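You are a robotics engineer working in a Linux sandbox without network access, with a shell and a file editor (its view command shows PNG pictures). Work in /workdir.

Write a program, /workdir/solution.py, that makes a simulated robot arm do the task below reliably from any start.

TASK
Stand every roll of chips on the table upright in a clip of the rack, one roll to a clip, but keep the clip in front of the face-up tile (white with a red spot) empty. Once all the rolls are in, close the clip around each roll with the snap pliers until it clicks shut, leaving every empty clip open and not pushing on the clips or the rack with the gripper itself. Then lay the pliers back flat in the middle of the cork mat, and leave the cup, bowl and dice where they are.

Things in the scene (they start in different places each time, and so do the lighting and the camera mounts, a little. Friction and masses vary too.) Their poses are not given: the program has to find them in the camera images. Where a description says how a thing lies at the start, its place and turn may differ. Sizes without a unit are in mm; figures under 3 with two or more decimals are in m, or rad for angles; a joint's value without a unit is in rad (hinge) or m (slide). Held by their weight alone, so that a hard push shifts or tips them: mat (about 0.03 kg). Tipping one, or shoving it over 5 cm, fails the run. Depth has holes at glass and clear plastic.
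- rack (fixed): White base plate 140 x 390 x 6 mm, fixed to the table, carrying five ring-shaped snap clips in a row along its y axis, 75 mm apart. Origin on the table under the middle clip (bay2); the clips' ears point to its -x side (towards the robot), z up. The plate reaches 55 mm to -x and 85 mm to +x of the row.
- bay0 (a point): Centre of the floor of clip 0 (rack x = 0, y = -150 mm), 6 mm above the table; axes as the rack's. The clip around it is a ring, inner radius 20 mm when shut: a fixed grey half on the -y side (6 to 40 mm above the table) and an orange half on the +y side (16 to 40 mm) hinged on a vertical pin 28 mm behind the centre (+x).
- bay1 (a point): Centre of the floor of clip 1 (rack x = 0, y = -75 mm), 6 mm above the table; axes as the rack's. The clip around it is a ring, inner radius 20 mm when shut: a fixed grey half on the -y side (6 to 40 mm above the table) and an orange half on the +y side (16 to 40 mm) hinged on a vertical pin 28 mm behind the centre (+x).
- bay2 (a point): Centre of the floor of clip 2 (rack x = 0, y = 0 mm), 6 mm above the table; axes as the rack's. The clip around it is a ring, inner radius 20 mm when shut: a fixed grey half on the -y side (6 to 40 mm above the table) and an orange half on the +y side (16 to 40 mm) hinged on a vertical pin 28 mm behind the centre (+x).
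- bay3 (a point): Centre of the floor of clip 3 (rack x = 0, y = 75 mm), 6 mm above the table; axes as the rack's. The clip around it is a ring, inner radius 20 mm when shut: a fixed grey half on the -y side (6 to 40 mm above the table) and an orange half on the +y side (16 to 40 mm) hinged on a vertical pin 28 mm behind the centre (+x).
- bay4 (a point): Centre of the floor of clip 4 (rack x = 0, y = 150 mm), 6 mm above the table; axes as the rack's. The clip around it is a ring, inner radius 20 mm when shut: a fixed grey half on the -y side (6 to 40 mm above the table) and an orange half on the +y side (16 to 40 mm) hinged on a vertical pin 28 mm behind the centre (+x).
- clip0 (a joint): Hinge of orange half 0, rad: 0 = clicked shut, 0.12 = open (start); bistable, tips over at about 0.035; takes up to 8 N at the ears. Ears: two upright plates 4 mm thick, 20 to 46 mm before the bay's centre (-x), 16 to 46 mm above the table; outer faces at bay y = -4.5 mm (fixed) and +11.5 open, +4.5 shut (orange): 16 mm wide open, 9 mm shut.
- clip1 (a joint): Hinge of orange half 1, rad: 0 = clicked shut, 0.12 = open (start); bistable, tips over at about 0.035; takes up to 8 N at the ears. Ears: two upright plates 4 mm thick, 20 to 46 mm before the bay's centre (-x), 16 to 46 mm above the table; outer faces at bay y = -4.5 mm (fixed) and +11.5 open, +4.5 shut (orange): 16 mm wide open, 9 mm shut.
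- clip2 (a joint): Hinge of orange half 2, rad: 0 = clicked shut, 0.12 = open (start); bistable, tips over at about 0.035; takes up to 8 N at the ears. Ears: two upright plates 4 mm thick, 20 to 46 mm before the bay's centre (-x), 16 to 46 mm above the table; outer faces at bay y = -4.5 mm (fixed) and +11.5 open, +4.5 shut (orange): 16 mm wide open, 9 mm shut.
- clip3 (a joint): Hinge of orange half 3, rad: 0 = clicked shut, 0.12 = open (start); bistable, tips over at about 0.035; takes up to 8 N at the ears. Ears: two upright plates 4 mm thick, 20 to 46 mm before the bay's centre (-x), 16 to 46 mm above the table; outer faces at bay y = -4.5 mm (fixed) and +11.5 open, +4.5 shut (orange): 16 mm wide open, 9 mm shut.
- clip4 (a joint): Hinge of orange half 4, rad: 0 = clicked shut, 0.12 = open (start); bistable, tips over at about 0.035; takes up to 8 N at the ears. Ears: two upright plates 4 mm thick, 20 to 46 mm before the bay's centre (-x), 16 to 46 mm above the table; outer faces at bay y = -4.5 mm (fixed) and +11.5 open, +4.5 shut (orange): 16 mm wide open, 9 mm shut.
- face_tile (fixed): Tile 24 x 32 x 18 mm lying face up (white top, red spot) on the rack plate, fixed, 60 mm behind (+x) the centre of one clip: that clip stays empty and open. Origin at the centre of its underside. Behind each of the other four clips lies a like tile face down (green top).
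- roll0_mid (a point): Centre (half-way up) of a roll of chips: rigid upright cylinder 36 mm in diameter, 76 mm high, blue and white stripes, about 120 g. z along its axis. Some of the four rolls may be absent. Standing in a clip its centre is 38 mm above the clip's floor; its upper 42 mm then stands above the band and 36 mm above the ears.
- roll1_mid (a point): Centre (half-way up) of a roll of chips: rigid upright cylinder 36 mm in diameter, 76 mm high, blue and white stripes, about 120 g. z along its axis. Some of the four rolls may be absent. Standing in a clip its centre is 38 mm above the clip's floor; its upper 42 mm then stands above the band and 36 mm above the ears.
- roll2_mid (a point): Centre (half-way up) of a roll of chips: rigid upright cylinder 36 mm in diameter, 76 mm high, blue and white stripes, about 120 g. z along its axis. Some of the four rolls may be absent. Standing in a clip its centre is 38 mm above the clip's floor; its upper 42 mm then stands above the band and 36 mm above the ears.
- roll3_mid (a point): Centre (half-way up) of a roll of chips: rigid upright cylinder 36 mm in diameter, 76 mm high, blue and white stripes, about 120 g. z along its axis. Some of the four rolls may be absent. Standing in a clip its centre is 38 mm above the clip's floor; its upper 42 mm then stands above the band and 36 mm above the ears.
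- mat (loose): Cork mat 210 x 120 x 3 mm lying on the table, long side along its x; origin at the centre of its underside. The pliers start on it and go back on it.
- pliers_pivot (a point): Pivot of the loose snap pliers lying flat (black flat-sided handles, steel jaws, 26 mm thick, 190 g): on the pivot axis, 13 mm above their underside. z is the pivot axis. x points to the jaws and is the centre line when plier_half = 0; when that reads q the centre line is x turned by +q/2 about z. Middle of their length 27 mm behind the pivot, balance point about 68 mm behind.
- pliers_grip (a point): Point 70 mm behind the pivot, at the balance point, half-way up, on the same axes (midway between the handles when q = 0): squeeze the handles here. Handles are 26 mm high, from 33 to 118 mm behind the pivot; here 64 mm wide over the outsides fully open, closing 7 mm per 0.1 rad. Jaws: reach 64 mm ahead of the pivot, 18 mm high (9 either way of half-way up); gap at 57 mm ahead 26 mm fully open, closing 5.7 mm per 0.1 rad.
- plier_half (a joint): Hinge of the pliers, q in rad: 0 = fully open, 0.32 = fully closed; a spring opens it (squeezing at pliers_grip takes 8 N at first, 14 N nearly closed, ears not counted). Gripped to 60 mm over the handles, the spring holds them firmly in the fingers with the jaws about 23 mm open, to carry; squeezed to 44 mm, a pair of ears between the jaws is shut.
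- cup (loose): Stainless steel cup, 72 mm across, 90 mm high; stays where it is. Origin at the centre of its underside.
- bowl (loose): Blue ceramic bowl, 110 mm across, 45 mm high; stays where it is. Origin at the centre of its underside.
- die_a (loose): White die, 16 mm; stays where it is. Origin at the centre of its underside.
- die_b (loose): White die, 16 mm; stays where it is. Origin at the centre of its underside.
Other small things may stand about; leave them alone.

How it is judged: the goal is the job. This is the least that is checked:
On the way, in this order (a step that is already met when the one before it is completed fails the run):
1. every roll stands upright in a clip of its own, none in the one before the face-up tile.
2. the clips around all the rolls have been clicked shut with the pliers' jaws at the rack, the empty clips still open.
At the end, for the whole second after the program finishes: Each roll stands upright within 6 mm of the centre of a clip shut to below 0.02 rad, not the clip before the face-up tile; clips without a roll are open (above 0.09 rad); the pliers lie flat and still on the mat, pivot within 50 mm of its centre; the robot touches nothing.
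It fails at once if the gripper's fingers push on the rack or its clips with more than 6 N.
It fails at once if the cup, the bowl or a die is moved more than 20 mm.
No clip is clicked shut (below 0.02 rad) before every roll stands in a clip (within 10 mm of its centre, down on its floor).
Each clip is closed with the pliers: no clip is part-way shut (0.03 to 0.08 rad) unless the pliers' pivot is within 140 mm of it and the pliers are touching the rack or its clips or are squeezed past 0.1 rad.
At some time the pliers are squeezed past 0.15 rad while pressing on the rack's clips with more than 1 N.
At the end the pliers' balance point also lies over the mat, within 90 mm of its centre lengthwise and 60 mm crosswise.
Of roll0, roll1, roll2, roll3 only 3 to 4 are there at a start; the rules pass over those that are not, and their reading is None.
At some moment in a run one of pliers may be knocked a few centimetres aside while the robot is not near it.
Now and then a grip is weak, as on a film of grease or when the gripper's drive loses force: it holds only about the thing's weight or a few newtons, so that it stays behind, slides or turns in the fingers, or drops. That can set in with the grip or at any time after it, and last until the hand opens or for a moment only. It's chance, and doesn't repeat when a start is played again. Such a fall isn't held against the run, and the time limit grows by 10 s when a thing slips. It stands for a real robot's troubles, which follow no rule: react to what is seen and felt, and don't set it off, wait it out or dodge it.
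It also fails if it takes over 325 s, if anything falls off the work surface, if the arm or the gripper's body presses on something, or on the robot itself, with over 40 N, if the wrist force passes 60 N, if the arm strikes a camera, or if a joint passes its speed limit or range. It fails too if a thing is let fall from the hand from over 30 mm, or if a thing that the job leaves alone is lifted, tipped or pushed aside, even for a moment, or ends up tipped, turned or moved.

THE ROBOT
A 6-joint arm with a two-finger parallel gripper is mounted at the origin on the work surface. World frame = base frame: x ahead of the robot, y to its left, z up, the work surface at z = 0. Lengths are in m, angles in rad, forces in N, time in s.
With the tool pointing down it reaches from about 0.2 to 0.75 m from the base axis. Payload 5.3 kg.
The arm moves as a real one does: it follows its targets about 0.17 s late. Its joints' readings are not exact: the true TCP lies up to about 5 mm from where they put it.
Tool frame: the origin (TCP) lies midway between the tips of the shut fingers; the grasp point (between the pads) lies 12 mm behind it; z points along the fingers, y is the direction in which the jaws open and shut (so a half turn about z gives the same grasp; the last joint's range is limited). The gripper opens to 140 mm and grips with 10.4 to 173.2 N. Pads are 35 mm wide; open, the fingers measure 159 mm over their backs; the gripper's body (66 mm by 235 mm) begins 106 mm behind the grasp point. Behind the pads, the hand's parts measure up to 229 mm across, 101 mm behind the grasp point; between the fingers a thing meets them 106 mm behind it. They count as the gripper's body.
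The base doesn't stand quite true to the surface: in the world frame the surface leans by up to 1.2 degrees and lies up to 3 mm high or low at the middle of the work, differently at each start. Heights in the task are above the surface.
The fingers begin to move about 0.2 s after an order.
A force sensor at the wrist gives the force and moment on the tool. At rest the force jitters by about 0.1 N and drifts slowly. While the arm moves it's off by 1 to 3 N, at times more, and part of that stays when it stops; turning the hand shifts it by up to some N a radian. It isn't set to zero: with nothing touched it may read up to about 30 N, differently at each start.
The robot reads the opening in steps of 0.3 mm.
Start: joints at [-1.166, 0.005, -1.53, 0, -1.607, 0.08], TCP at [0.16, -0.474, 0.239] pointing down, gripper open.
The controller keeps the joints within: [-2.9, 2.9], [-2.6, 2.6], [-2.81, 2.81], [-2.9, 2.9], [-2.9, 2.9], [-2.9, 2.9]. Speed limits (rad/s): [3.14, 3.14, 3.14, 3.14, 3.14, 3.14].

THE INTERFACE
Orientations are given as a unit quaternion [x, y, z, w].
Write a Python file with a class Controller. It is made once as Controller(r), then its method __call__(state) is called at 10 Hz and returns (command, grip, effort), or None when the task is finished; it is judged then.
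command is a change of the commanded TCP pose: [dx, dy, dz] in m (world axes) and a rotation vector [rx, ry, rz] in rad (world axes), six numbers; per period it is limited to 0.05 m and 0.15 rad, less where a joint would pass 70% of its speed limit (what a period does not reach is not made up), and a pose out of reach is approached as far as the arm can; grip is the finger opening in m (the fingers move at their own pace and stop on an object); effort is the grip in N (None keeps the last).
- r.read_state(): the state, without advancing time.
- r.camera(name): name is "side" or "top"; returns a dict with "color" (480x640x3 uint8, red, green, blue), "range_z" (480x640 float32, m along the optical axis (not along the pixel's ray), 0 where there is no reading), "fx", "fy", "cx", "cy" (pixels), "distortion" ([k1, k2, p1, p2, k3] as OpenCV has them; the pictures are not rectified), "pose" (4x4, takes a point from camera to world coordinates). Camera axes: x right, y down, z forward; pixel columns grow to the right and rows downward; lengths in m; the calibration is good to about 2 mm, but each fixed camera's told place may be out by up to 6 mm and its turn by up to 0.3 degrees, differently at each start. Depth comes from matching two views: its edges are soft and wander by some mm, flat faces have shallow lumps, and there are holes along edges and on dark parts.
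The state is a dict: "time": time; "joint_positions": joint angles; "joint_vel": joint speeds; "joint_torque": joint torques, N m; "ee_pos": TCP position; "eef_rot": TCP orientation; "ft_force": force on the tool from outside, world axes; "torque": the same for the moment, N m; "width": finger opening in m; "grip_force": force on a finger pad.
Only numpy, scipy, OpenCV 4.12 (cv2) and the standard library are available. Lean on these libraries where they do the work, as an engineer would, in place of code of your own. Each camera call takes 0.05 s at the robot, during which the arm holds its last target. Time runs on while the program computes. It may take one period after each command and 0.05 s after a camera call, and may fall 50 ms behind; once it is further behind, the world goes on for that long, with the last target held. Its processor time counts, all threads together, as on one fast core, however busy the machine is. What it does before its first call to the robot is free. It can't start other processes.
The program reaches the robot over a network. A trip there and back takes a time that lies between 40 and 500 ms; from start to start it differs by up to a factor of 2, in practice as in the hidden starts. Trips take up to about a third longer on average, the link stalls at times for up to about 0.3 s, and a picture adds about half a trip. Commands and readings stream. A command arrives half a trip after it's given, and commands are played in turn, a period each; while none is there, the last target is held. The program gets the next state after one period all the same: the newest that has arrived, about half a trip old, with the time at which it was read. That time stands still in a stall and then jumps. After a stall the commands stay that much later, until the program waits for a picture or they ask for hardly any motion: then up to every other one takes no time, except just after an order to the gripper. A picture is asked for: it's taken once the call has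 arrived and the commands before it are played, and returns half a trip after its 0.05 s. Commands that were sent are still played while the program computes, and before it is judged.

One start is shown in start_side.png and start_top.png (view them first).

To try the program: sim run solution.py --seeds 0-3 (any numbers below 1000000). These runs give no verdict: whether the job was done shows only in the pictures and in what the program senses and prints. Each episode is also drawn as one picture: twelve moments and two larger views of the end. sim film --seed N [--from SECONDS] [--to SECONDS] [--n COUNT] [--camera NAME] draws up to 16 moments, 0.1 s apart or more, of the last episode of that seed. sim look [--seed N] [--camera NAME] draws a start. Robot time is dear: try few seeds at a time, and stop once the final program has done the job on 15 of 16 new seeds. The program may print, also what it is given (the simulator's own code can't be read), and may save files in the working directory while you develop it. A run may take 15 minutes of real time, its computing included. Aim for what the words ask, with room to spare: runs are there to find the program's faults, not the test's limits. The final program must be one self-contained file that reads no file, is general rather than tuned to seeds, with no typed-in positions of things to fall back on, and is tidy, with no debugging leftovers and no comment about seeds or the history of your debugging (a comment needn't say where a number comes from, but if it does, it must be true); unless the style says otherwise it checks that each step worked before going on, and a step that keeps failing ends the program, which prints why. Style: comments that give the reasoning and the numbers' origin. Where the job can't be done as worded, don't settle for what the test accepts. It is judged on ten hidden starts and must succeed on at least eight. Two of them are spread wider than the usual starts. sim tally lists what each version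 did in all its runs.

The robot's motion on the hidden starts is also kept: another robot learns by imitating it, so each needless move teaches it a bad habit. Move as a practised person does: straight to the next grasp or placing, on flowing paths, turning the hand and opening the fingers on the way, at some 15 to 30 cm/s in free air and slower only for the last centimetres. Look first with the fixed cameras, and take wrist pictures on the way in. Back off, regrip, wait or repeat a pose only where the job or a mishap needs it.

View /workdir/start_side.png

View /workdir/start_top.png

```bash
cd /workdir; ls -la; sim --help; sim run --help; sim look --help; sim film --help; nproc; python3 -V
```

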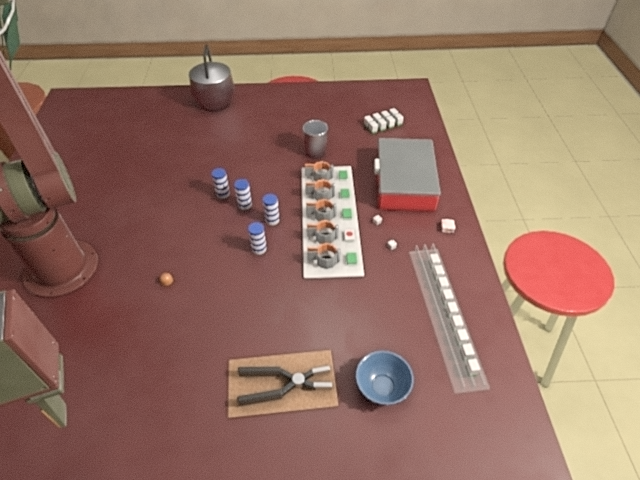

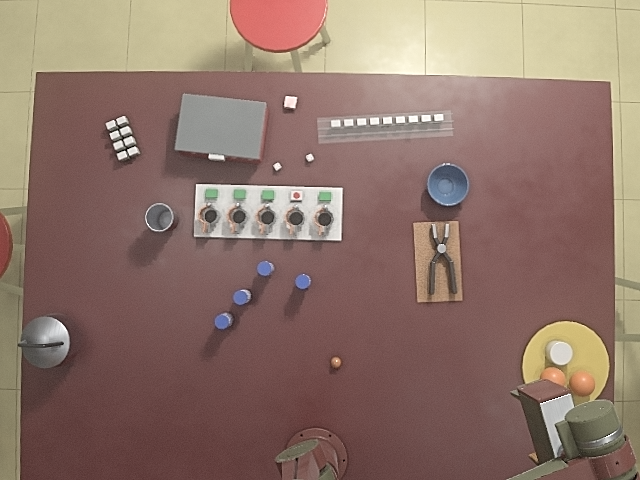

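```text
total 856
drwxr-xr-x  3 agent agent   4096 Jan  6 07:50 .
drwxr-xr-x 23 root  root    4096 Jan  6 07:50 ..
drwxr-xr-x  2 agent agent   4096 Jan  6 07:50 pics
-rw-r--r--  1 agent agent 447075 Jan  1  1970 start_side.png
-rw-r--r--  1 agent agent 413020 Jan  1  1970 start_top.png
usage: sim [-h] {run,look,film,tally} ...

positional arguments:
  {run,look,film,tally}

options:
  -h, --help            show this help message and exit
usage: sim run [-h] [--seeds SEEDS] [--film] program

positional arguments:
  program

options:
  -h, --help     show this help message and exit
  --seeds SEEDS
  --film
usage: sim look [-h] [--seed SEED] [--camera CAMERA]

options:
  -h, --help       show this help message and exit
  --seed SEED
  --camera CAMERA
usage: sim film [-h] [--seed SEED] [--from START] [--to STOP] [--n N]
                [--camera CAMERA]

options:
  -h, --help       show this help message and exit
  --seed SEED
  --from START
  --to STOP
  --n N
  --camera CAMERA
4
Python 3.13.15
```

```bash
cd /workdir; for s in 1 2 3 4 5 6; do sim look --seed $s --camera top; done; ls pics; python3 -c "import cv2,scipy,numpy;print(cv2.__version__,scipy.__version__,numpy.__version__)"; pip list 2>/dev/null; sim tally
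```

```text
picture: /workdir/pics/look_1.png
picture: /workdir/pics/look_2.png
picture: /workdir/pics/look_3.png
picture: /workdir/pics/look_4.png
picture: /workdir/pics/look_5.png
picture: /workdir/pics/look_6.png
look_1.png
look_2.png
look_3.png
look_4.png
look_5.png
look_6.png
4.12.0 1.16.1 2.3.5
no runs yet
```

```bash
cd /workdir; python3 -c "
import cv2,numpy as np
im=[cv2.imread(f'pics/look_{i}.png') for i in range(1,7)]
print(im[0].shape)
cv2.imwrite('m.png',np.vstack([np.hstack(im[:3]),np.hstack(im[3:])]))"
```

View /workdir/m.png

```text
(480, 640, 3)
```

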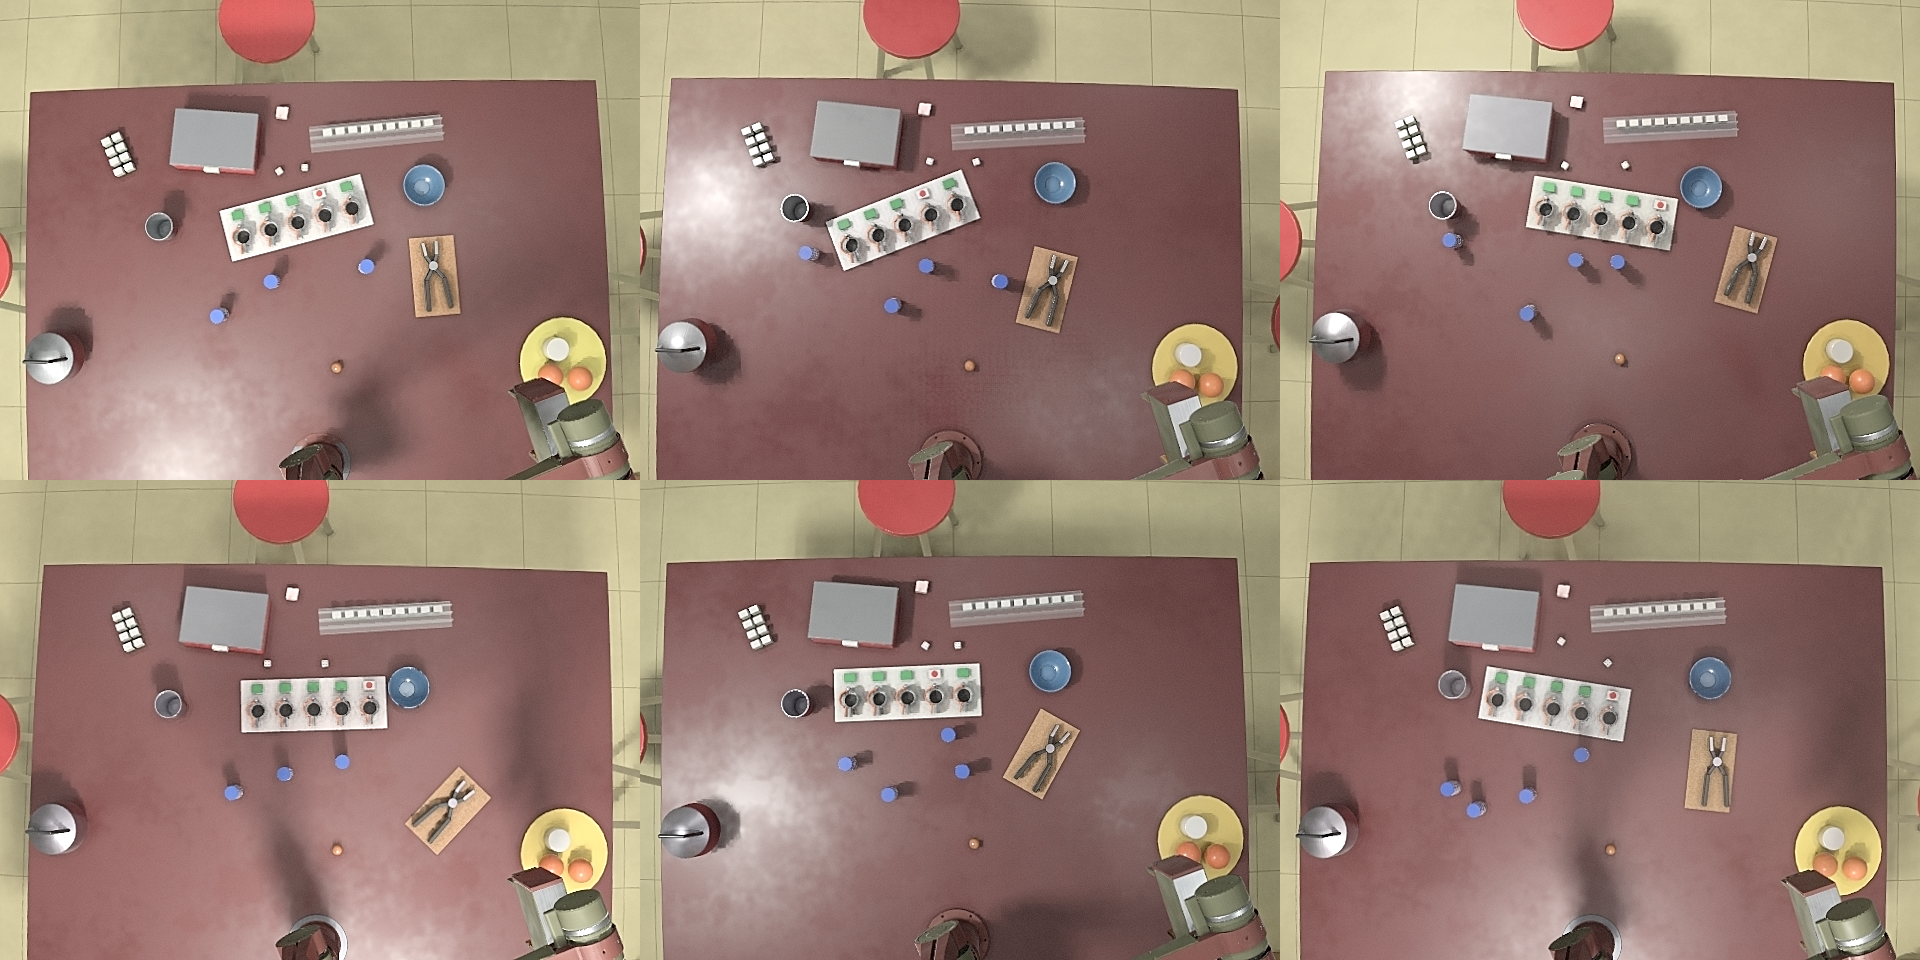

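```bash
cd /workdir; mkdir -p data; cat > grab.py <<'E'
import pickle,os,glob,time
class Controller:
    def __init__(s,r):
        s.r=r
        d={'st':r.read_state()}
        d['top']=[];d['side']=[]
        for i in range(2):
            for n in('top','side'):
                d[n].append(r.camera(n)); print(n,r.read_state()['time'])
        k=int(time.time()*1000)%100000000
        pickle.dump(d,open(f'data/g{k}.pkl','wb'))
        print(k,d['st'])
        for n in('top','side'):
            print({a:b for a,b in d[n][0].items() if a not in('color','range_z')})
    def __call__(s,st): return None
E
sim run grab.py --seeds 1-8; ls data
```

```text
seed 1: ran (2.57 s)
  peaks (forces smoothed over 0.04 s; joint_speed as a share of its limit): {'wrist_N': 0.05, 'joint_speed': 0.0}
  printed:
    top 0.2333
    side 0.5333
    top 0.8417
    side 1.15
    21945199 {'time': 0.0, 'joint_positions': array([-1.16580228e+00,  5.61429243e-03, -1.53023623e+00,  1.35508279e-04,
           -1.60669397e+00,  8.02160202e-02]), 'joint_vel': array([-0.0002161 ,  0.00026997, -0.00222805, -0.00017434,  0.00242   ,
            0.00118621]), 'joint_torque': array([ 4.70780317e-01, -3.24458776e+01,  3.43880158e+01, -1.57656911e+00,
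            5.46282284e-02,  2.15036902e-02]), 'ee_pos': array([ 0.15952642, -0.47359673,  0.23802776]), 'eef_rot': array([ 8.12127658e-01, -5.83479593e-01, -3.72536881e-04, -3.03803950e-04]), 'ft_force': array([  2.63843983, -16.14718402,  -7.41169015]), 'torque': array([ 0.04623211, -0.00822834,  0.04099568]), 'grip_force': 0.0, 'width': 0.140185}
    {'fx': 603.7226155536362, 'fy': 603.7226155536362, 'cx': 324.7827752260996, 'cy': 235.60790671004722, 'distortion': array([-0.10682174,  0.        ,  0.        ,  0.        ,  0.        ]), 'pose': array([[-2.02002342e-02, -9.98355973e-01,  5.36404924e-02,
             5.12151754e-01],
           [-9.99794360e-01,  2.02669285e-02,  6.99636029e-04,
            -1.57441945e-02],
           [-1.78561383e-03, -5.36153290e-02, -9.98560067e-01,
             1.61212034e+00],
           [ 0.00000000e+00,  0.00000000e+00,  0.00000000e+00,
             1.00000000e+00]])}
    {'fx': 490.7626649428033, 'fy': 490.7626649428033, 'cx': 317.41602209314556, 'cy': 243.89155617653705, 'distortion': array([0.01651871, 0.        , 0.        , 0.        , 0.        ]), 'pose': array([[ 0.99916557, -0.03818852, -0.01448467,  0.6164003 ],
           [-0.01994662, -0.76571902,  0.64286586, -0.75491712],
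           [-0.03564128, -0.64204051, -0.76584181,  0.93013003],
           [ 0.        ,  0.        ,  0.        ,  1.        ]])}
seed 2: ran (2.39 s)
  peaks (forces smoothed over 0.04 s; joint_speed as a share of its limit): {'wrist_N': 0.05, 'joint_speed': 0.0}
  printed:
    top 0.25
    side 0.4917
    top 0.7417
    side 1.025
    21945130 {'time': 0.0, 'joint_positions': array([-1.16574635e+00,  5.61380585e-03, -1.53022088e+00,  1.80392517e-04,
           -1.60673169e+00,  8.02412044e-02]), 'joint_vel': array([-0.00049011, -0.00077711,  0.0012916 ,  0.0005362 ,  0.00080627,
           -0.00117694]), 'joint_torque': array([-2.67424559e-01, -2.82263698e+01,  2.84242281e+01, -2.31050110e+00,
            7.07355474e-02, -1.65747223e-02]), 'ee_pos': array([ 0.15956674, -0.47357124,  0.23803317]), 'eef_rot': array([ 8.12137087e-01, -5.83466457e-01, -3.70340077e-04, -3.28648349e-04]), 'ft_force': array([ -0.6532732 ,  -6.32870728, -24.62852921]), 'torque': array([ 0.12971582, -0.37284116,  0.09302436]), 'grip_force': 0.0, 'width': 0.140185}
    {'fx': 603.7226155536362, 'fy': 603.7226155536362, 'cx': 324.7827752260996, 'cy': 235.60790671004722, 'distortion': array([-0.10682174,  0.        ,  0.        ,  0.        ,  0.        ]), 'pose': array([[ 0.01458128, -0.99733363,  0.07150539,  0.49119819],
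           [-0.99987878, -0.01493424, -0.00440397, -0.0229753 ],
           [ 0.00546011, -0.07143251, -0.99743049,  1.61518248],
           [ 0.        ,  0.        ,  0.        ,  1.        ]])}
    {'fx': 490.7626649428033, 'fy': 490.7626649428033, 'cx': 317.41602209314556, 'cy': 243.89155617653705, 'distortion': array([0.01651871, 0.        , 0.        , 0.        , 0.        ]), 'pose': array([[ 0.99986247,  0.00110342,  0.01654738,  0.59394423],
           [-0.00964673, -0.77291548,  0.63443566, -0.76513129],
           [ 0.01348977, -0.63450803, -0.77279854,  0.94064916],
           [ 0.        ,  0.        ,  0.        ,  1.        ]])}
seed 3: ran (2.54 s)
  peaks (forces smoothed over 0.04 s; joint_speed as a share of its limit): {'wrist_N': 0.09, 'joint_speed': 0.0}
  printed:
    top 0.225
    side 0.5
    top 0.825
    side 1.1667
    21945118 {'time': 0.0, 'joint_positions': array([-1.16577168e+00,  5.61241894e-03, -1.53024764e+00,  1.84748899e-04,
           -1.60664672e+00,  8.01991426e-02]), 'joint_vel': array([-0.00100082,  0.00064591, -0.00065057,  0.0010488 , -0.00017475,
           -0.00123935]), 'joint_torque': array([-5.83443291e-01, -3.28484268e+01,  3.43292357e+01, -2.39036764e+00,
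           -7.23252998e-03, -3.42915883e-03]), 'ee_pos': array([ 0.15956649, -0.47359795,  0.23802032]), 'eef_rot': array([ 8.12142023e-01, -5.83459610e-01, -3.43687229e-04, -3.15132304e-04]), 'ft_force': array([ 8.03549606, -0.15756985,  0.50575343]), 'torque': array([-0.00971948, -0.10237789,  0.06891451]), 'grip_force': 0.0, 'width': 0.140185}
    {'fx': 603.7226155536362, 'fy': 603.7226155536362, 'cx': 324.7827752260996, 'cy': 235.60790671004722, 'distortion': array([-0.10682174,  0.        ,  0.        ,  0.        ,  0.        ]), 'pose': array([[ 0.02357715, -0.99764577,  0.06439755,  0.47785201],
           [-0.9996628 , -0.02282566,  0.01238048, -0.02665261],
           [-0.01088141, -0.06466773, -0.99784752,  1.61259216],
           [ 0.        ,  0.        ,  0.        ,  1.        ]])}
    {'fx': 490.7626649428033, 'fy': 490.7626649428033, 'cx': 317.41602209314556, 'cy': 243.89155617653705, 'distortion': array([0.01651871, 0.        , 0.        , 0.        , 0.        ]), 'pose': array([[ 0.99964642,  0.01503846,  0.02192909,  0.56285771],
           [-0.00267109, -0.76374038,  0.64551801, -0.75166427],
           [ 0.02645573, -0.64534834, -0.76343016,  0.90904824],
           [ 0.        ,  0.        ,  0.        ,  1.        ]])}
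seed 4: ran (2.43 s)
  peaks (forces smoothed over 0.04 s; joint_speed as a share of its limit): {'wrist_N': 0.05, 'joint_speed': 0.0}
  printed:
    top 0.2167
    side 0.5333
    top 0.7833
    side 1.0583
    21945167 {'time': 0.0, 'joint_positions': array([-1.16579372e+00,  5.61690361e-03, -1.53022503e+00,  1.88117587e-04,
           -1.60668499e+00,  8.01968130e-02]), 'joint_vel': array([-0.00023085,  0.00050094, -0.00020877, -0.00111132, -0.00110869,
           -0.00011545]), 'joint_torque': array([ 3.76923078e-01, -3.26658691e+01,  3.43529934e+01, -1.59488856e+00,
           -1.68286940e-02, -1.25101158e-02]), 'ee_pos': array([ 0.15955456, -0.47359431,  0.23802914]), 'eef_rot': array([ 8.12136305e-01, -5.83467561e-01, -3.51437480e-04, -3.21779806e-04]), 'ft_force': array([-19.85648555,  -1.54680941,  -6.07178635]), 'torque': array([-0.08764007,  0.54549775,  0.15487718]), 'grip_force': 0.0, 'width': 0.140185}
    {'fx': 603.7226155536362, 'fy': 603.7226155536362, 'cx': 324.7827752260996, 'cy': 235.60790671004722, 'distortion': array([-0.10682174,  0.        ,  0.        ,  0.        ,  0.        ]), 'pose': array([[ 0.01195625, -0.99805396,  0.06119919,  0.50550424],
           [-0.99989979, -0.01146953,  0.00829808, -0.02491138],
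           [-0.00758   , -0.06129227, -0.99809108,  1.61823931],
           [ 0.        ,  0.        ,  0.        ,  1.        ]])}
    {'fx': 490.7626649428033, 'fy': 490.7626649428033, 'cx': 317.41602209314556, 'cy': 243.89155617653705, 'distortion': array([0.01651871, 0.        , 0.        , 0.        , 0.        ]), 'pose': array([[ 0.99823133,  0.03689276, -0.04661692,  0.62776921],
           [ 0.05825932, -0.76318325,  0.64355045, -0.77973559],
           [-0.01183491, -0.64512809, -0.76398278,  0.94958361],
           [ 0.        ,  0.        ,  0.        ,  1.        ]])}
seed 5: ran (2.79 s)
  peaks (forces smoothed over 0.04 s; joint_speed as a share of its limit): {'wrist_N': 0.07, 'joint_speed': 0.0}
  printed:
    top 0.4
    side 0.7583
    top 1.0667
    side 1.3917
    21948973 {'time': 0.0, 'joint_positions': array([-1.16577545e+00,  5.57877229e-03, -1.53023788e+00,  1.26684509e-04,
           -1.60668692e+00,  8.01568955e-02]), 'joint_vel': array([ 0.00060461,  0.00187626,  0.00043761, -0.00182387, -0.00024601,
           -0.00025381]), 'joint_torque': array([-2.22238294e-01, -3.20714525e+01,  2.84178658e+01, -2.27001327e+00,
            7.75862645e-02,  1.07291958e-02]), 'ee_pos': array([ 0.15953676, -0.47359653,  0.23804512]), 'eef_rot': array([ 8.12152653e-01, -5.83444819e-01, -3.57294232e-04, -2.89468419e-04]), 'ft_force': array([  4.05179751, -20.23099156,  -3.91071457]), 'torque': array([-1.37749027, -0.15624236, -0.62349444]), 'grip_force': 0.0, 'width': 0.140185}
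    {'fx': 603.7226155536362, 'fy': 603.7226155536362, 'cx': 324.7827752260996, 'cy': 235.60790671004722, 'distortion': array([-0.10682174,  0.        ,  0.        ,  0.        ,  0.        ]), 'pose': array([[-0.01620682, -0.9981281 ,  0.05897146,  0.49600064],
           [-0.99985914,  0.01643581,  0.00340014, -0.03319044],
           [-0.00436302, -0.05890805, -0.99825388,  1.60094038],
           [ 0.        ,  0.        ,  0.        ,  1.        ]])}
    {'fx': 490.7626649428033, 'fy': 490.7626649428033, 'cx': 317.41602209314556, 'cy': 243.89155617653705, 'distortion': array([0.01651871, 0.        , 0.        , 0.        , 0.        ]), 'pose': array([[ 0.9994839 , -0.03171433,  0.00511296,  0.58436461],
           [-0.0271112 , -0.74739366,  0.66382806, -0.77519918],
           [-0.01723147, -0.66362408, -0.74786774,  0.92146726],
           [ 0.        ,  0.        ,  0.        ,  1.        ]])}
seed 6: ran (2.85 s)
  peaks (forces smoothed over 0.04 s; joint_speed as a share of its limit): {'wrist_N': 0.08, 'joint_speed': 0.0}
  printed:
    top 0.2333
    side 0.625
    top 0.95
    side 1.45
    21949024 {'time': 0.0, 'joint_positions': array([-1.16583493e+00,  5.57565416e-03, -1.53023412e+00,  1.49376499e-04,
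           -1.60674077e+00,  8.02359605e-02]), 'joint_vel': array([-0.00082744,  0.00152045,  0.00030543, -0.00080166, -0.00036723,
            0.00058009]), 'joint_torque': array([ 3.27964363e-01, -3.23441252e+01,  3.43906583e+01, -2.09959163e+00,
            7.85664741e-02,  1.03920868e-02]), 'ee_pos': array([ 0.15950907, -0.47358246,  0.23804731]), 'eef_rot': array([ 8.12112458e-01, -5.83500745e-01, -3.71552901e-04, -3.11306770e-04]), 'ft_force': array([-9.0821122 , 22.74291146,  2.55646869]), 'torque': array([ 0.70061129,  0.34911988, -0.64816878]), 'grip_force': 0.0, 'width': 0.140185}
    {'fx': 603.7226155536362, 'fy': 603.7226155536362, 'cx': 324.7827752260996, 'cy': 235.60790671004722, 'distortion': array([-0.10682174,  0.        ,  0.        ,  0.        ,  0.        ]), 'pose': array([[ 1.27507365e-02, -9.99231091e-01,  3.70762118e-02,
             5.45461246e-01],
           [-9.99918552e-01, -1.27213986e-02,  1.02710023e-03,
            -3.72516228e-02],
           [-5.54649218e-04, -3.70862883e-02, -9.99311913e-01,
             1.60735119e+00],
           [ 0.00000000e+00,  0.00000000e+00,  0.00000000e+00,
             1.00000000e+00]])}
    {'fx': 490.7626649428033, 'fy': 490.7626649428033, 'cx': 317.41602209314556, 'cy': 243.89155617653705, 'distortion': array([0.01651871, 0.        , 0.        , 0.        , 0.        ]), 'pose': array([[ 0.99898113,  0.03836467, -0.0237668 ,  0.61481933],
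           [ 0.04453566, -0.75286611,  0.65666521, -0.77293455],
           [ 0.00729952, -0.65705462, -0.75380763,  0.9281411 ],
           [ 0.        ,  0.        ,  0.        ,  1.        ]])}
seed 7: ran (2.76 s)
  peaks (forces smoothed over 0.04 s; joint_speed as a share of its limit): {'wrist_N': 0.06, 'joint_speed': 0.0}
  printed:
    top 0.3167
    side 0.6417
    top 0.9917
    side 1.275
    21949769 {'time': 0.0, 'joint_positions': array([-1.16580856e+00,  5.61506225e-03, -1.53024049e+00,  1.20237621e-04,
           -1.60669017e+00,  8.01673677e-02]), 'joint_vel': array([-4.96716259e-04,  1.46122402e-04, -3.13328139e-04, -8.32143806e-05,
            1.58477367e-03, -1.16986350e-03]), 'joint_torque': array([-4.58999002e-01, -3.22097372e+01,  3.43800363e+01, -1.73060340e+00,
            5.23620507e-02, -3.21182209e-02]), 'ee_pos': array([ 0.15951736, -0.47360015,  0.2380261 ]), 'eef_rot': array([ 8.12139862e-01, -5.83462607e-01, -3.77000621e-04, -2.97600543e-04]), 'ft_force': array([  4.76100348, -15.99050887,   1.80628794]), 'torque': array([-0.37618893, -0.13122273, -0.15014161]), 'grip_force': 0.0, 'width': 0.140185}
    {'fx': 603.7226155536362, 'fy': 603.7226155536362, 'cx': 324.7827752260996, 'cy': 235.60790671004722, 'distortion': array([-0.10682174,  0.        ,  0.        ,  0.        ,  0.        ]), 'pose': array([[ 0.03001341, -0.99613839,  0.08250756,  0.46731132],
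           [-0.99921378, -0.02776175,  0.02830375, -0.05283627],
           [-0.0259039 , -0.08329219, -0.99618844,  1.59470704],
           [ 0.        ,  0.        ,  0.        ,  1.        ]])}
    {'fx': 490.7626649428033, 'fy': 490.7626649428033, 'cx': 317.41602209314556, 'cy': 243.89155617653705, 'distortion': array([0.01651871, 0.        , 0.        , 0.        , 0.        ]), 'pose': array([[ 0.99978844, -0.02021462,  0.00379949,  0.57427399],
           [-0.01768725, -0.75064881,  0.66046463, -0.78963544],
           [-0.01049896, -0.66039211, -0.75084754,  0.92465953],
           [ 0.        ,  0.        ,  0.        ,  1.        ]])}
seed 8: ran (2.61 s)
  peaks (forces smoothed over 0.04 s; joint_speed as a share of its limit): {'wrist_N': 0.04, 'joint_speed': 0.0}
  printed:
    top 0.25
    side 0.5833
    top 0.9417
    side 1.2333
    21949883 {'time': 0.0, 'joint_positions': array([-1.16579595e+00,  5.59626110e-03, -1.53029118e+00,  1.87858120e-04,
           -1.60666273e+00,  8.02457078e-02]), 'joint_vel': array([-0.00054068,  0.0005151 ,  0.00025818, -0.00012795, -0.00020399,
            0.00037553]), 'joint_torque': array([ 2.22785012e-01, -3.26949019e+01,  3.43197802e+01, -2.12052576e+00,
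           -2.06523895e-02, -8.03868489e-03]), 'ee_pos': array([ 0.15954655, -0.47357873,  0.23800662]), 'eef_rot': array([ 8.12121380e-01, -5.83488325e-01, -3.61462990e-04, -3.27663266e-04]), 'ft_force': array([-0.28163697,  1.00773324, 14.37127715]), 'torque': array([ 0.23560785, -0.07529672,  0.01091235]), 'grip_force': 0.0, 'width': 0.140185}
    {'fx': 603.7226155536362, 'fy': 603.7226155536362, 'cx': 324.7827752260996, 'cy': 235.60790671004722, 'distortion': array([-0.10682174,  0.        ,  0.        ,  0.        ,  0.        ]), 'pose': array([[ 0.0231697 , -0.9987903 ,  0.04337178,  0.52859136],
           [-0.99951077, -0.02405447, -0.01998996, -0.0063736 ],
           [ 0.02100906, -0.0428874 , -0.99885899,  1.6067829 ],
           [ 0.        ,  0.        ,  0.        ,  1.        ]])}
    {'fx': 490.7626649428033, 'fy': 490.7626649428033, 'cx': 317.41602209314556, 'cy': 243.89155617653705, 'distortion': array([0.01651871, 0.        , 0.        , 0.        , 0.        ]), 'pose': array([[ 0.9997612 ,  0.00851882, -0.02012372,  0.62267695],
           [ 0.01946563, -0.76566674,  0.64294286, -0.76702379],
           [-0.00993095, -0.64318105, -0.76564973,  0.95471525],
           [ 0.        ,  0.        ,  0.        ,  1.        ]])}
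8 run
g21945118.pkl
g21945130.pkl
g21945167.pkl
g21945199.pkl
g21948973.pkl
g21949024.pkl
g21949769.pkl
g21949883.pkl
```

```bash
cd /workdir/data; mv g21945199.pkl s1.pkl; mv g21945130.pkl s2.pkl; mv g21945118.pkl s3.pkl; mv g21945167.pkl s4.pkl; mv g21948973.pkl s5.pkl; mv g21949024.pkl s6.pkl; mv g21949769.pkl s7.pkl; mv g21949883.pkl s8.pkl; cd ..
cat > v0.py <<'E'
import pickle,numpy as np,cv2,sys
def K(c): return np.array([[c['fx'],0,c['cx']],[0,c['fy'],c['cy']],[0,0,1]])
def cloud(c):
    u,v=np.meshgrid(np.arange(640.),np.arange(480.))
    n=cv2.undistortPoints(np.stack([u,v],-1).reshape(-1,1,2),K(c),np.array(c['distortion'])).reshape(480,640,2)
    z=c['range_z']; P=np.dstack([n*z[...,None],z])
    return P@c['pose'][:3,:3].T+c['pose'][:3,3]
if __name__=='__main__':
  d=pickle.load(open(f'data/s{sys.argv[1]}.pkl','rb'))
  rows=[]
  for n,(x0,y0,w,h) in(('top',(130,150,360,200)),('side',(180,140,280,290))):
    c=d[n][0];P=cloud(c)
    H=cv2.applyColorMap(np.clip((P[...,2]+.02)/.12*255,0,255).astype(np.uint8),cv2.COLORMAP_TURBO);H[c['range_z']==0]=0
    a=[cv2.resize(i[y0:y0+h,x0:x0+w],None,fx=4 if n=='top' else 3,fy=4 if n=='top' else 3,interpolation=cv2.INTER_CUBIC) for i in(c['color'][...,::-1],H)]
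    cv2.imwrite(f'{n}.png',np.vstack(a) if n=='top' else np.hstack(a))
E
python3 v0.py 1
```

View /workdir/top.png

View /workdir/side.png

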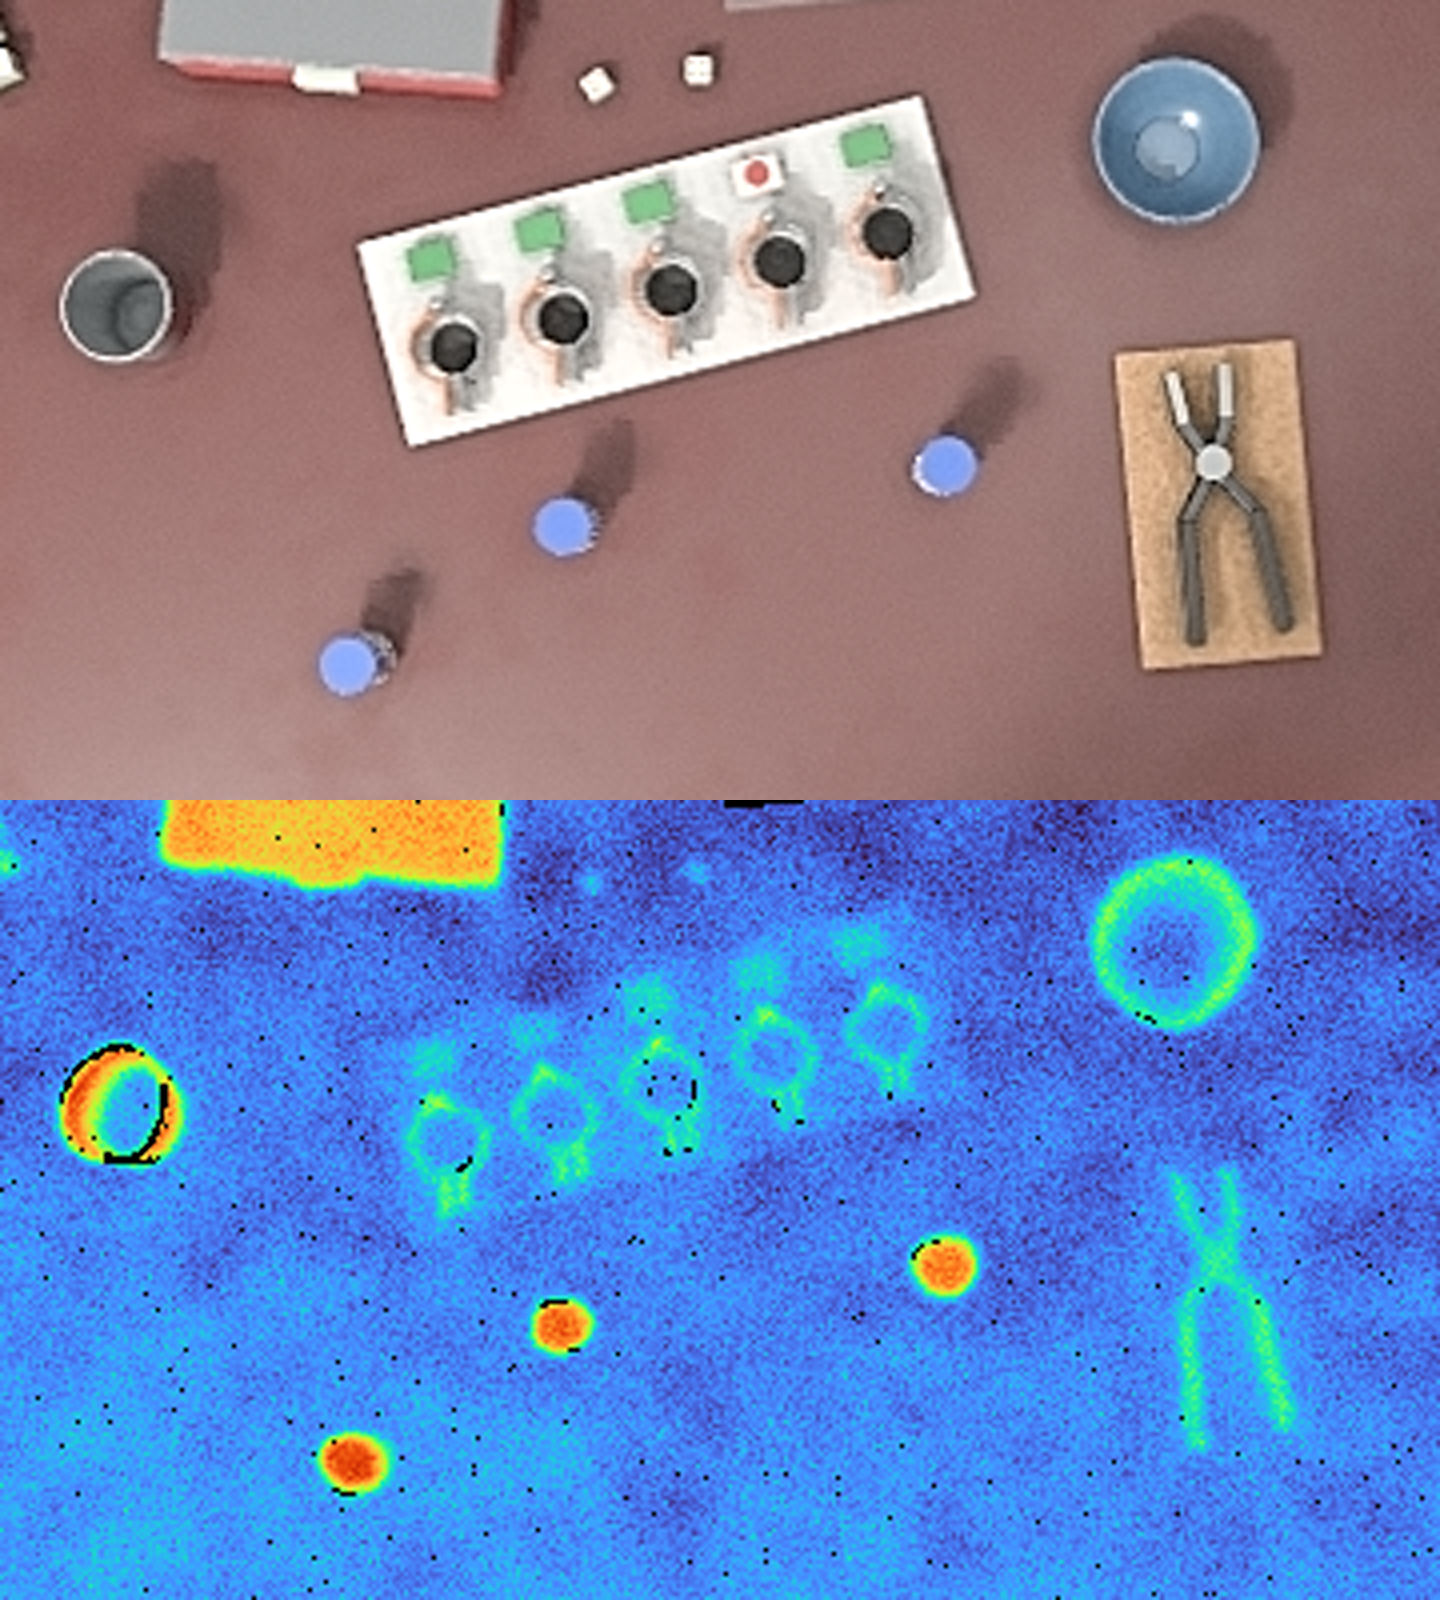

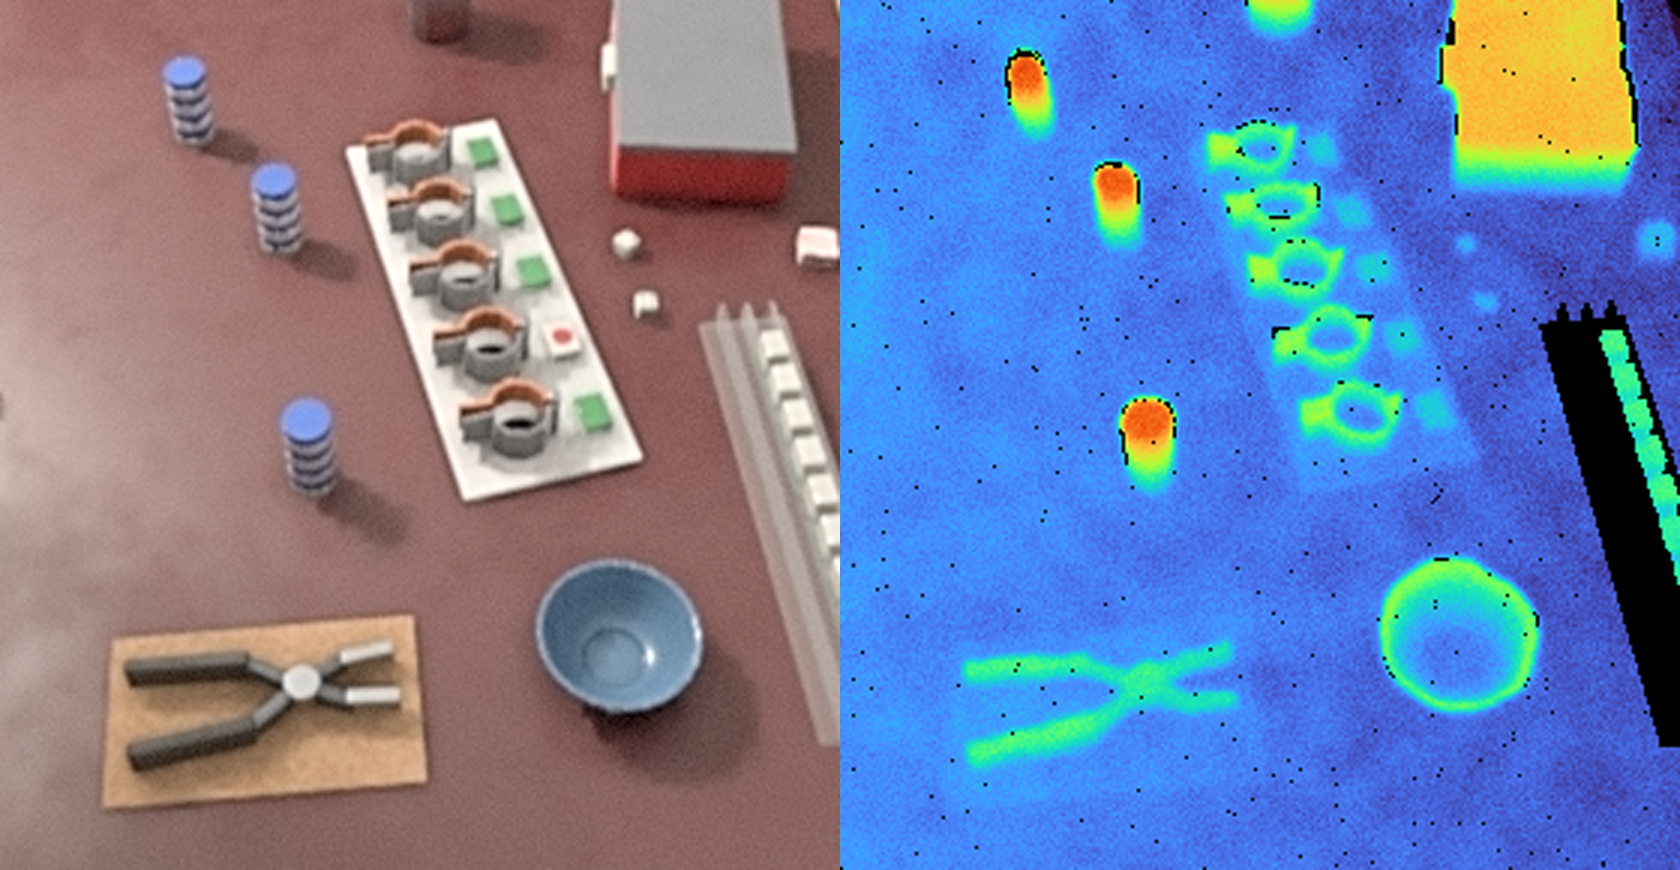

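```bash
cd /workdir; cat > exp1.py <<'E'
import pickle,numpy as np
from scipy.spatial.transform import Rotation as R
def down(yaw): return R.from_euler('z',yaw)*R.from_euler('x',np.pi)
class Controller:
    def __init__(s,r):
        s.r=r; s.st=r.read_state(); s.p=s.st['ee_pos'].copy(); s.R=R.from_quat(s.st['eef_rot']); s.g=.14; s.log=[]; s.pics=[]; s.gen=s.run()
    def __call__(s,st):
        s.st=st
        try: c=next(s.gen)
        except StopIteration:
            pickle.dump((s.log,s.pics),open('data/exp1.pkl','wb')); return None
        s.log.append((dict(st),s.p.copy(),s.R.as_quat(),s.g)); return c,s.g,20
    def go(s,p,Rr,v=.25):
        p=np.array(p);p0=s.p.copy();R0=s.R;rv=(Rr*R0.inv()).as_rotvec()
        n=int(max(np.linalg.norm(p-p0)/v*15,np.linalg.norm(rv)*15,4));a0=0
        for i in range(1,n+1):
            t=i/n;a=t*t*(3-2*t);s.p=p0+a*(p-p0);s.R=R.from_rotvec(a*rv)*R0
            yield np.r_[(a-a0)*(p-p0),(a-a0)*rv];a0=a
    def wait(s,n):
        for i in range(n): yield np.zeros(6)
    def pic(s):
        yield from s.wait(4)
        d={n:s.r.camera(n) for n in('top','side')};d['st']=s.r.read_state();s.pics.append(d)
        print(np.round(d['st']['ee_pos']-s.p,4),np.round(d['st']['joint_positions'],3),np.round(d['st']['ft_force'],1))
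    def touch(s):
        yield from s.wait(6);f0=s.st['ft_force'][2]
        while s.st['ft_force'][2]-f0<3:
            s.p[2]-=.0004;yield np.array([0,0,-.0004,0,0,0])
        yield from s.wait(8)
        print('touch',s.p,s.st['ee_pos'],s.st['ft_force'][2]-f0)
        yield from s.pic()
    def run(s):
        yield from s.pic()
        s.g=.036
        yield from s.go([.45,-.15,.15],down(-np.pi/2));yield from s.pic()
        yield from s.go([.63,-.1,.11],down(-np.pi/2));yield from s.pic()
        yield from s.go([.60,.15,.11],down(-np.pi/2));yield from s.pic()
        yield from s.go([.60,.15,.11],down(0));yield from s.pic()
        s.g=.08
        yield from s.go([.45,-.02,.15],down(0));yield from s.pic()
        yield from s.go([.42,-.02,.022],down(0));yield from s.touch()
        yield from s.go([.42,-.02,.15],down(0))
        yield from s.go([.36,-.2,.15],down(-.8));yield from s.pic()
        yield from s.go([.36,-.2,.022],down(-np.pi/2));yield from s.touch()
        yield from s.go([.36,-.2,.2],down(-np.pi/2))
        yield from s.go([.4,-.2,.2],R.from_euler('y',-.7)*down(0));yield from s.pic()
        yield from s.go([.4,-.2,.2],R.from_euler('x',-.7)*down(-1.2));yield from s.pic()
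E
sim run exp1.py --seeds 1
```

```text
seed 1: ran (44.39 s, 0.11 s of it while the program computed)
  peaks (forces smoothed over 0.04 s; joint_speed as a share of its limit): {'wrist_N': 19.59, 'joint_speed': 0.7}
  printed:
    [ 0.  0. -0.] [-1.166  0.006 -1.53   0.    -1.607  0.08 ] [  2.7 -16.2  -7.5]
    [ 0.0001 -0.      0.0004] [-0.237 -0.048 -1.76  -0.    -1.43   1.334] [  1.8 -16.3  -7.4]
    [ 0.0001 -0.0005  0.0005] [-9.500e-02  3.780e-01 -1.358e+00 -1.000e-03 -1.404e+00  1.477e+00] [  1.6 -16.3  -7.5]
    [ 0.0003 -0.0004  0.0004] [ 3.100e-01  3.300e-01 -1.421e+00 -1.000e-03 -1.391e+00  1.881e+00] [  1.6 -16.7  -7.4]
    [ 0.0009 -0.0001  0.0004] [ 3.100e-01  3.300e-01 -1.421e+00 -1.000e-03 -1.389e+00  3.100e-01] [  3.6 -12.5  -7.1]
    [ 0.0001 -0.0002  0.0004] [ 0.044 -0.11  -1.818  0.    -1.433  0.044] [  3.7 -12.3  -7.5]
    touch [ 0.42   -0.02    0.0008] [ 0.42010724 -0.02012371  0.0027592 ] 18.700800574830744
    [ 0.0001 -0.0001  0.002 ] [ 0.047 -0.072 -2.094  0.    -1.118  0.047] [ -2.2 -12.4  11.2]
    [-0.0003  0.0002  0.0004] [-0.41  -0.211 -1.906  0.    -1.447  0.39 ] [  3.6 -15.   -7.5]
    touch [ 0.36   -0.2     0.0024] [ 0.36009839 -0.20035212  0.00450336] 19.420230391942336
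    [ 0.0001 -0.0003  0.0021] [-4.090e-01 -9.600e-02 -2.113e+00 -1.000e-03 -1.124e+00  1.162e+00] [ -0.2 -13.7  12. ]
    [ 0.     -0.0005  0.0005] [-0.885 -0.726 -2.279  0.574 -1.165 -1.002] [  1.6 -12.4  -6. ]
    [-0.0035  0.0006 -0.0047] [ 0.251 -0.289 -2.133 -0.667 -1.447  1.502] [  2.5 -13.7  -6.5]
seed 1 drawn, picture: /workdir/pics/film_9_1.png
1 run
```

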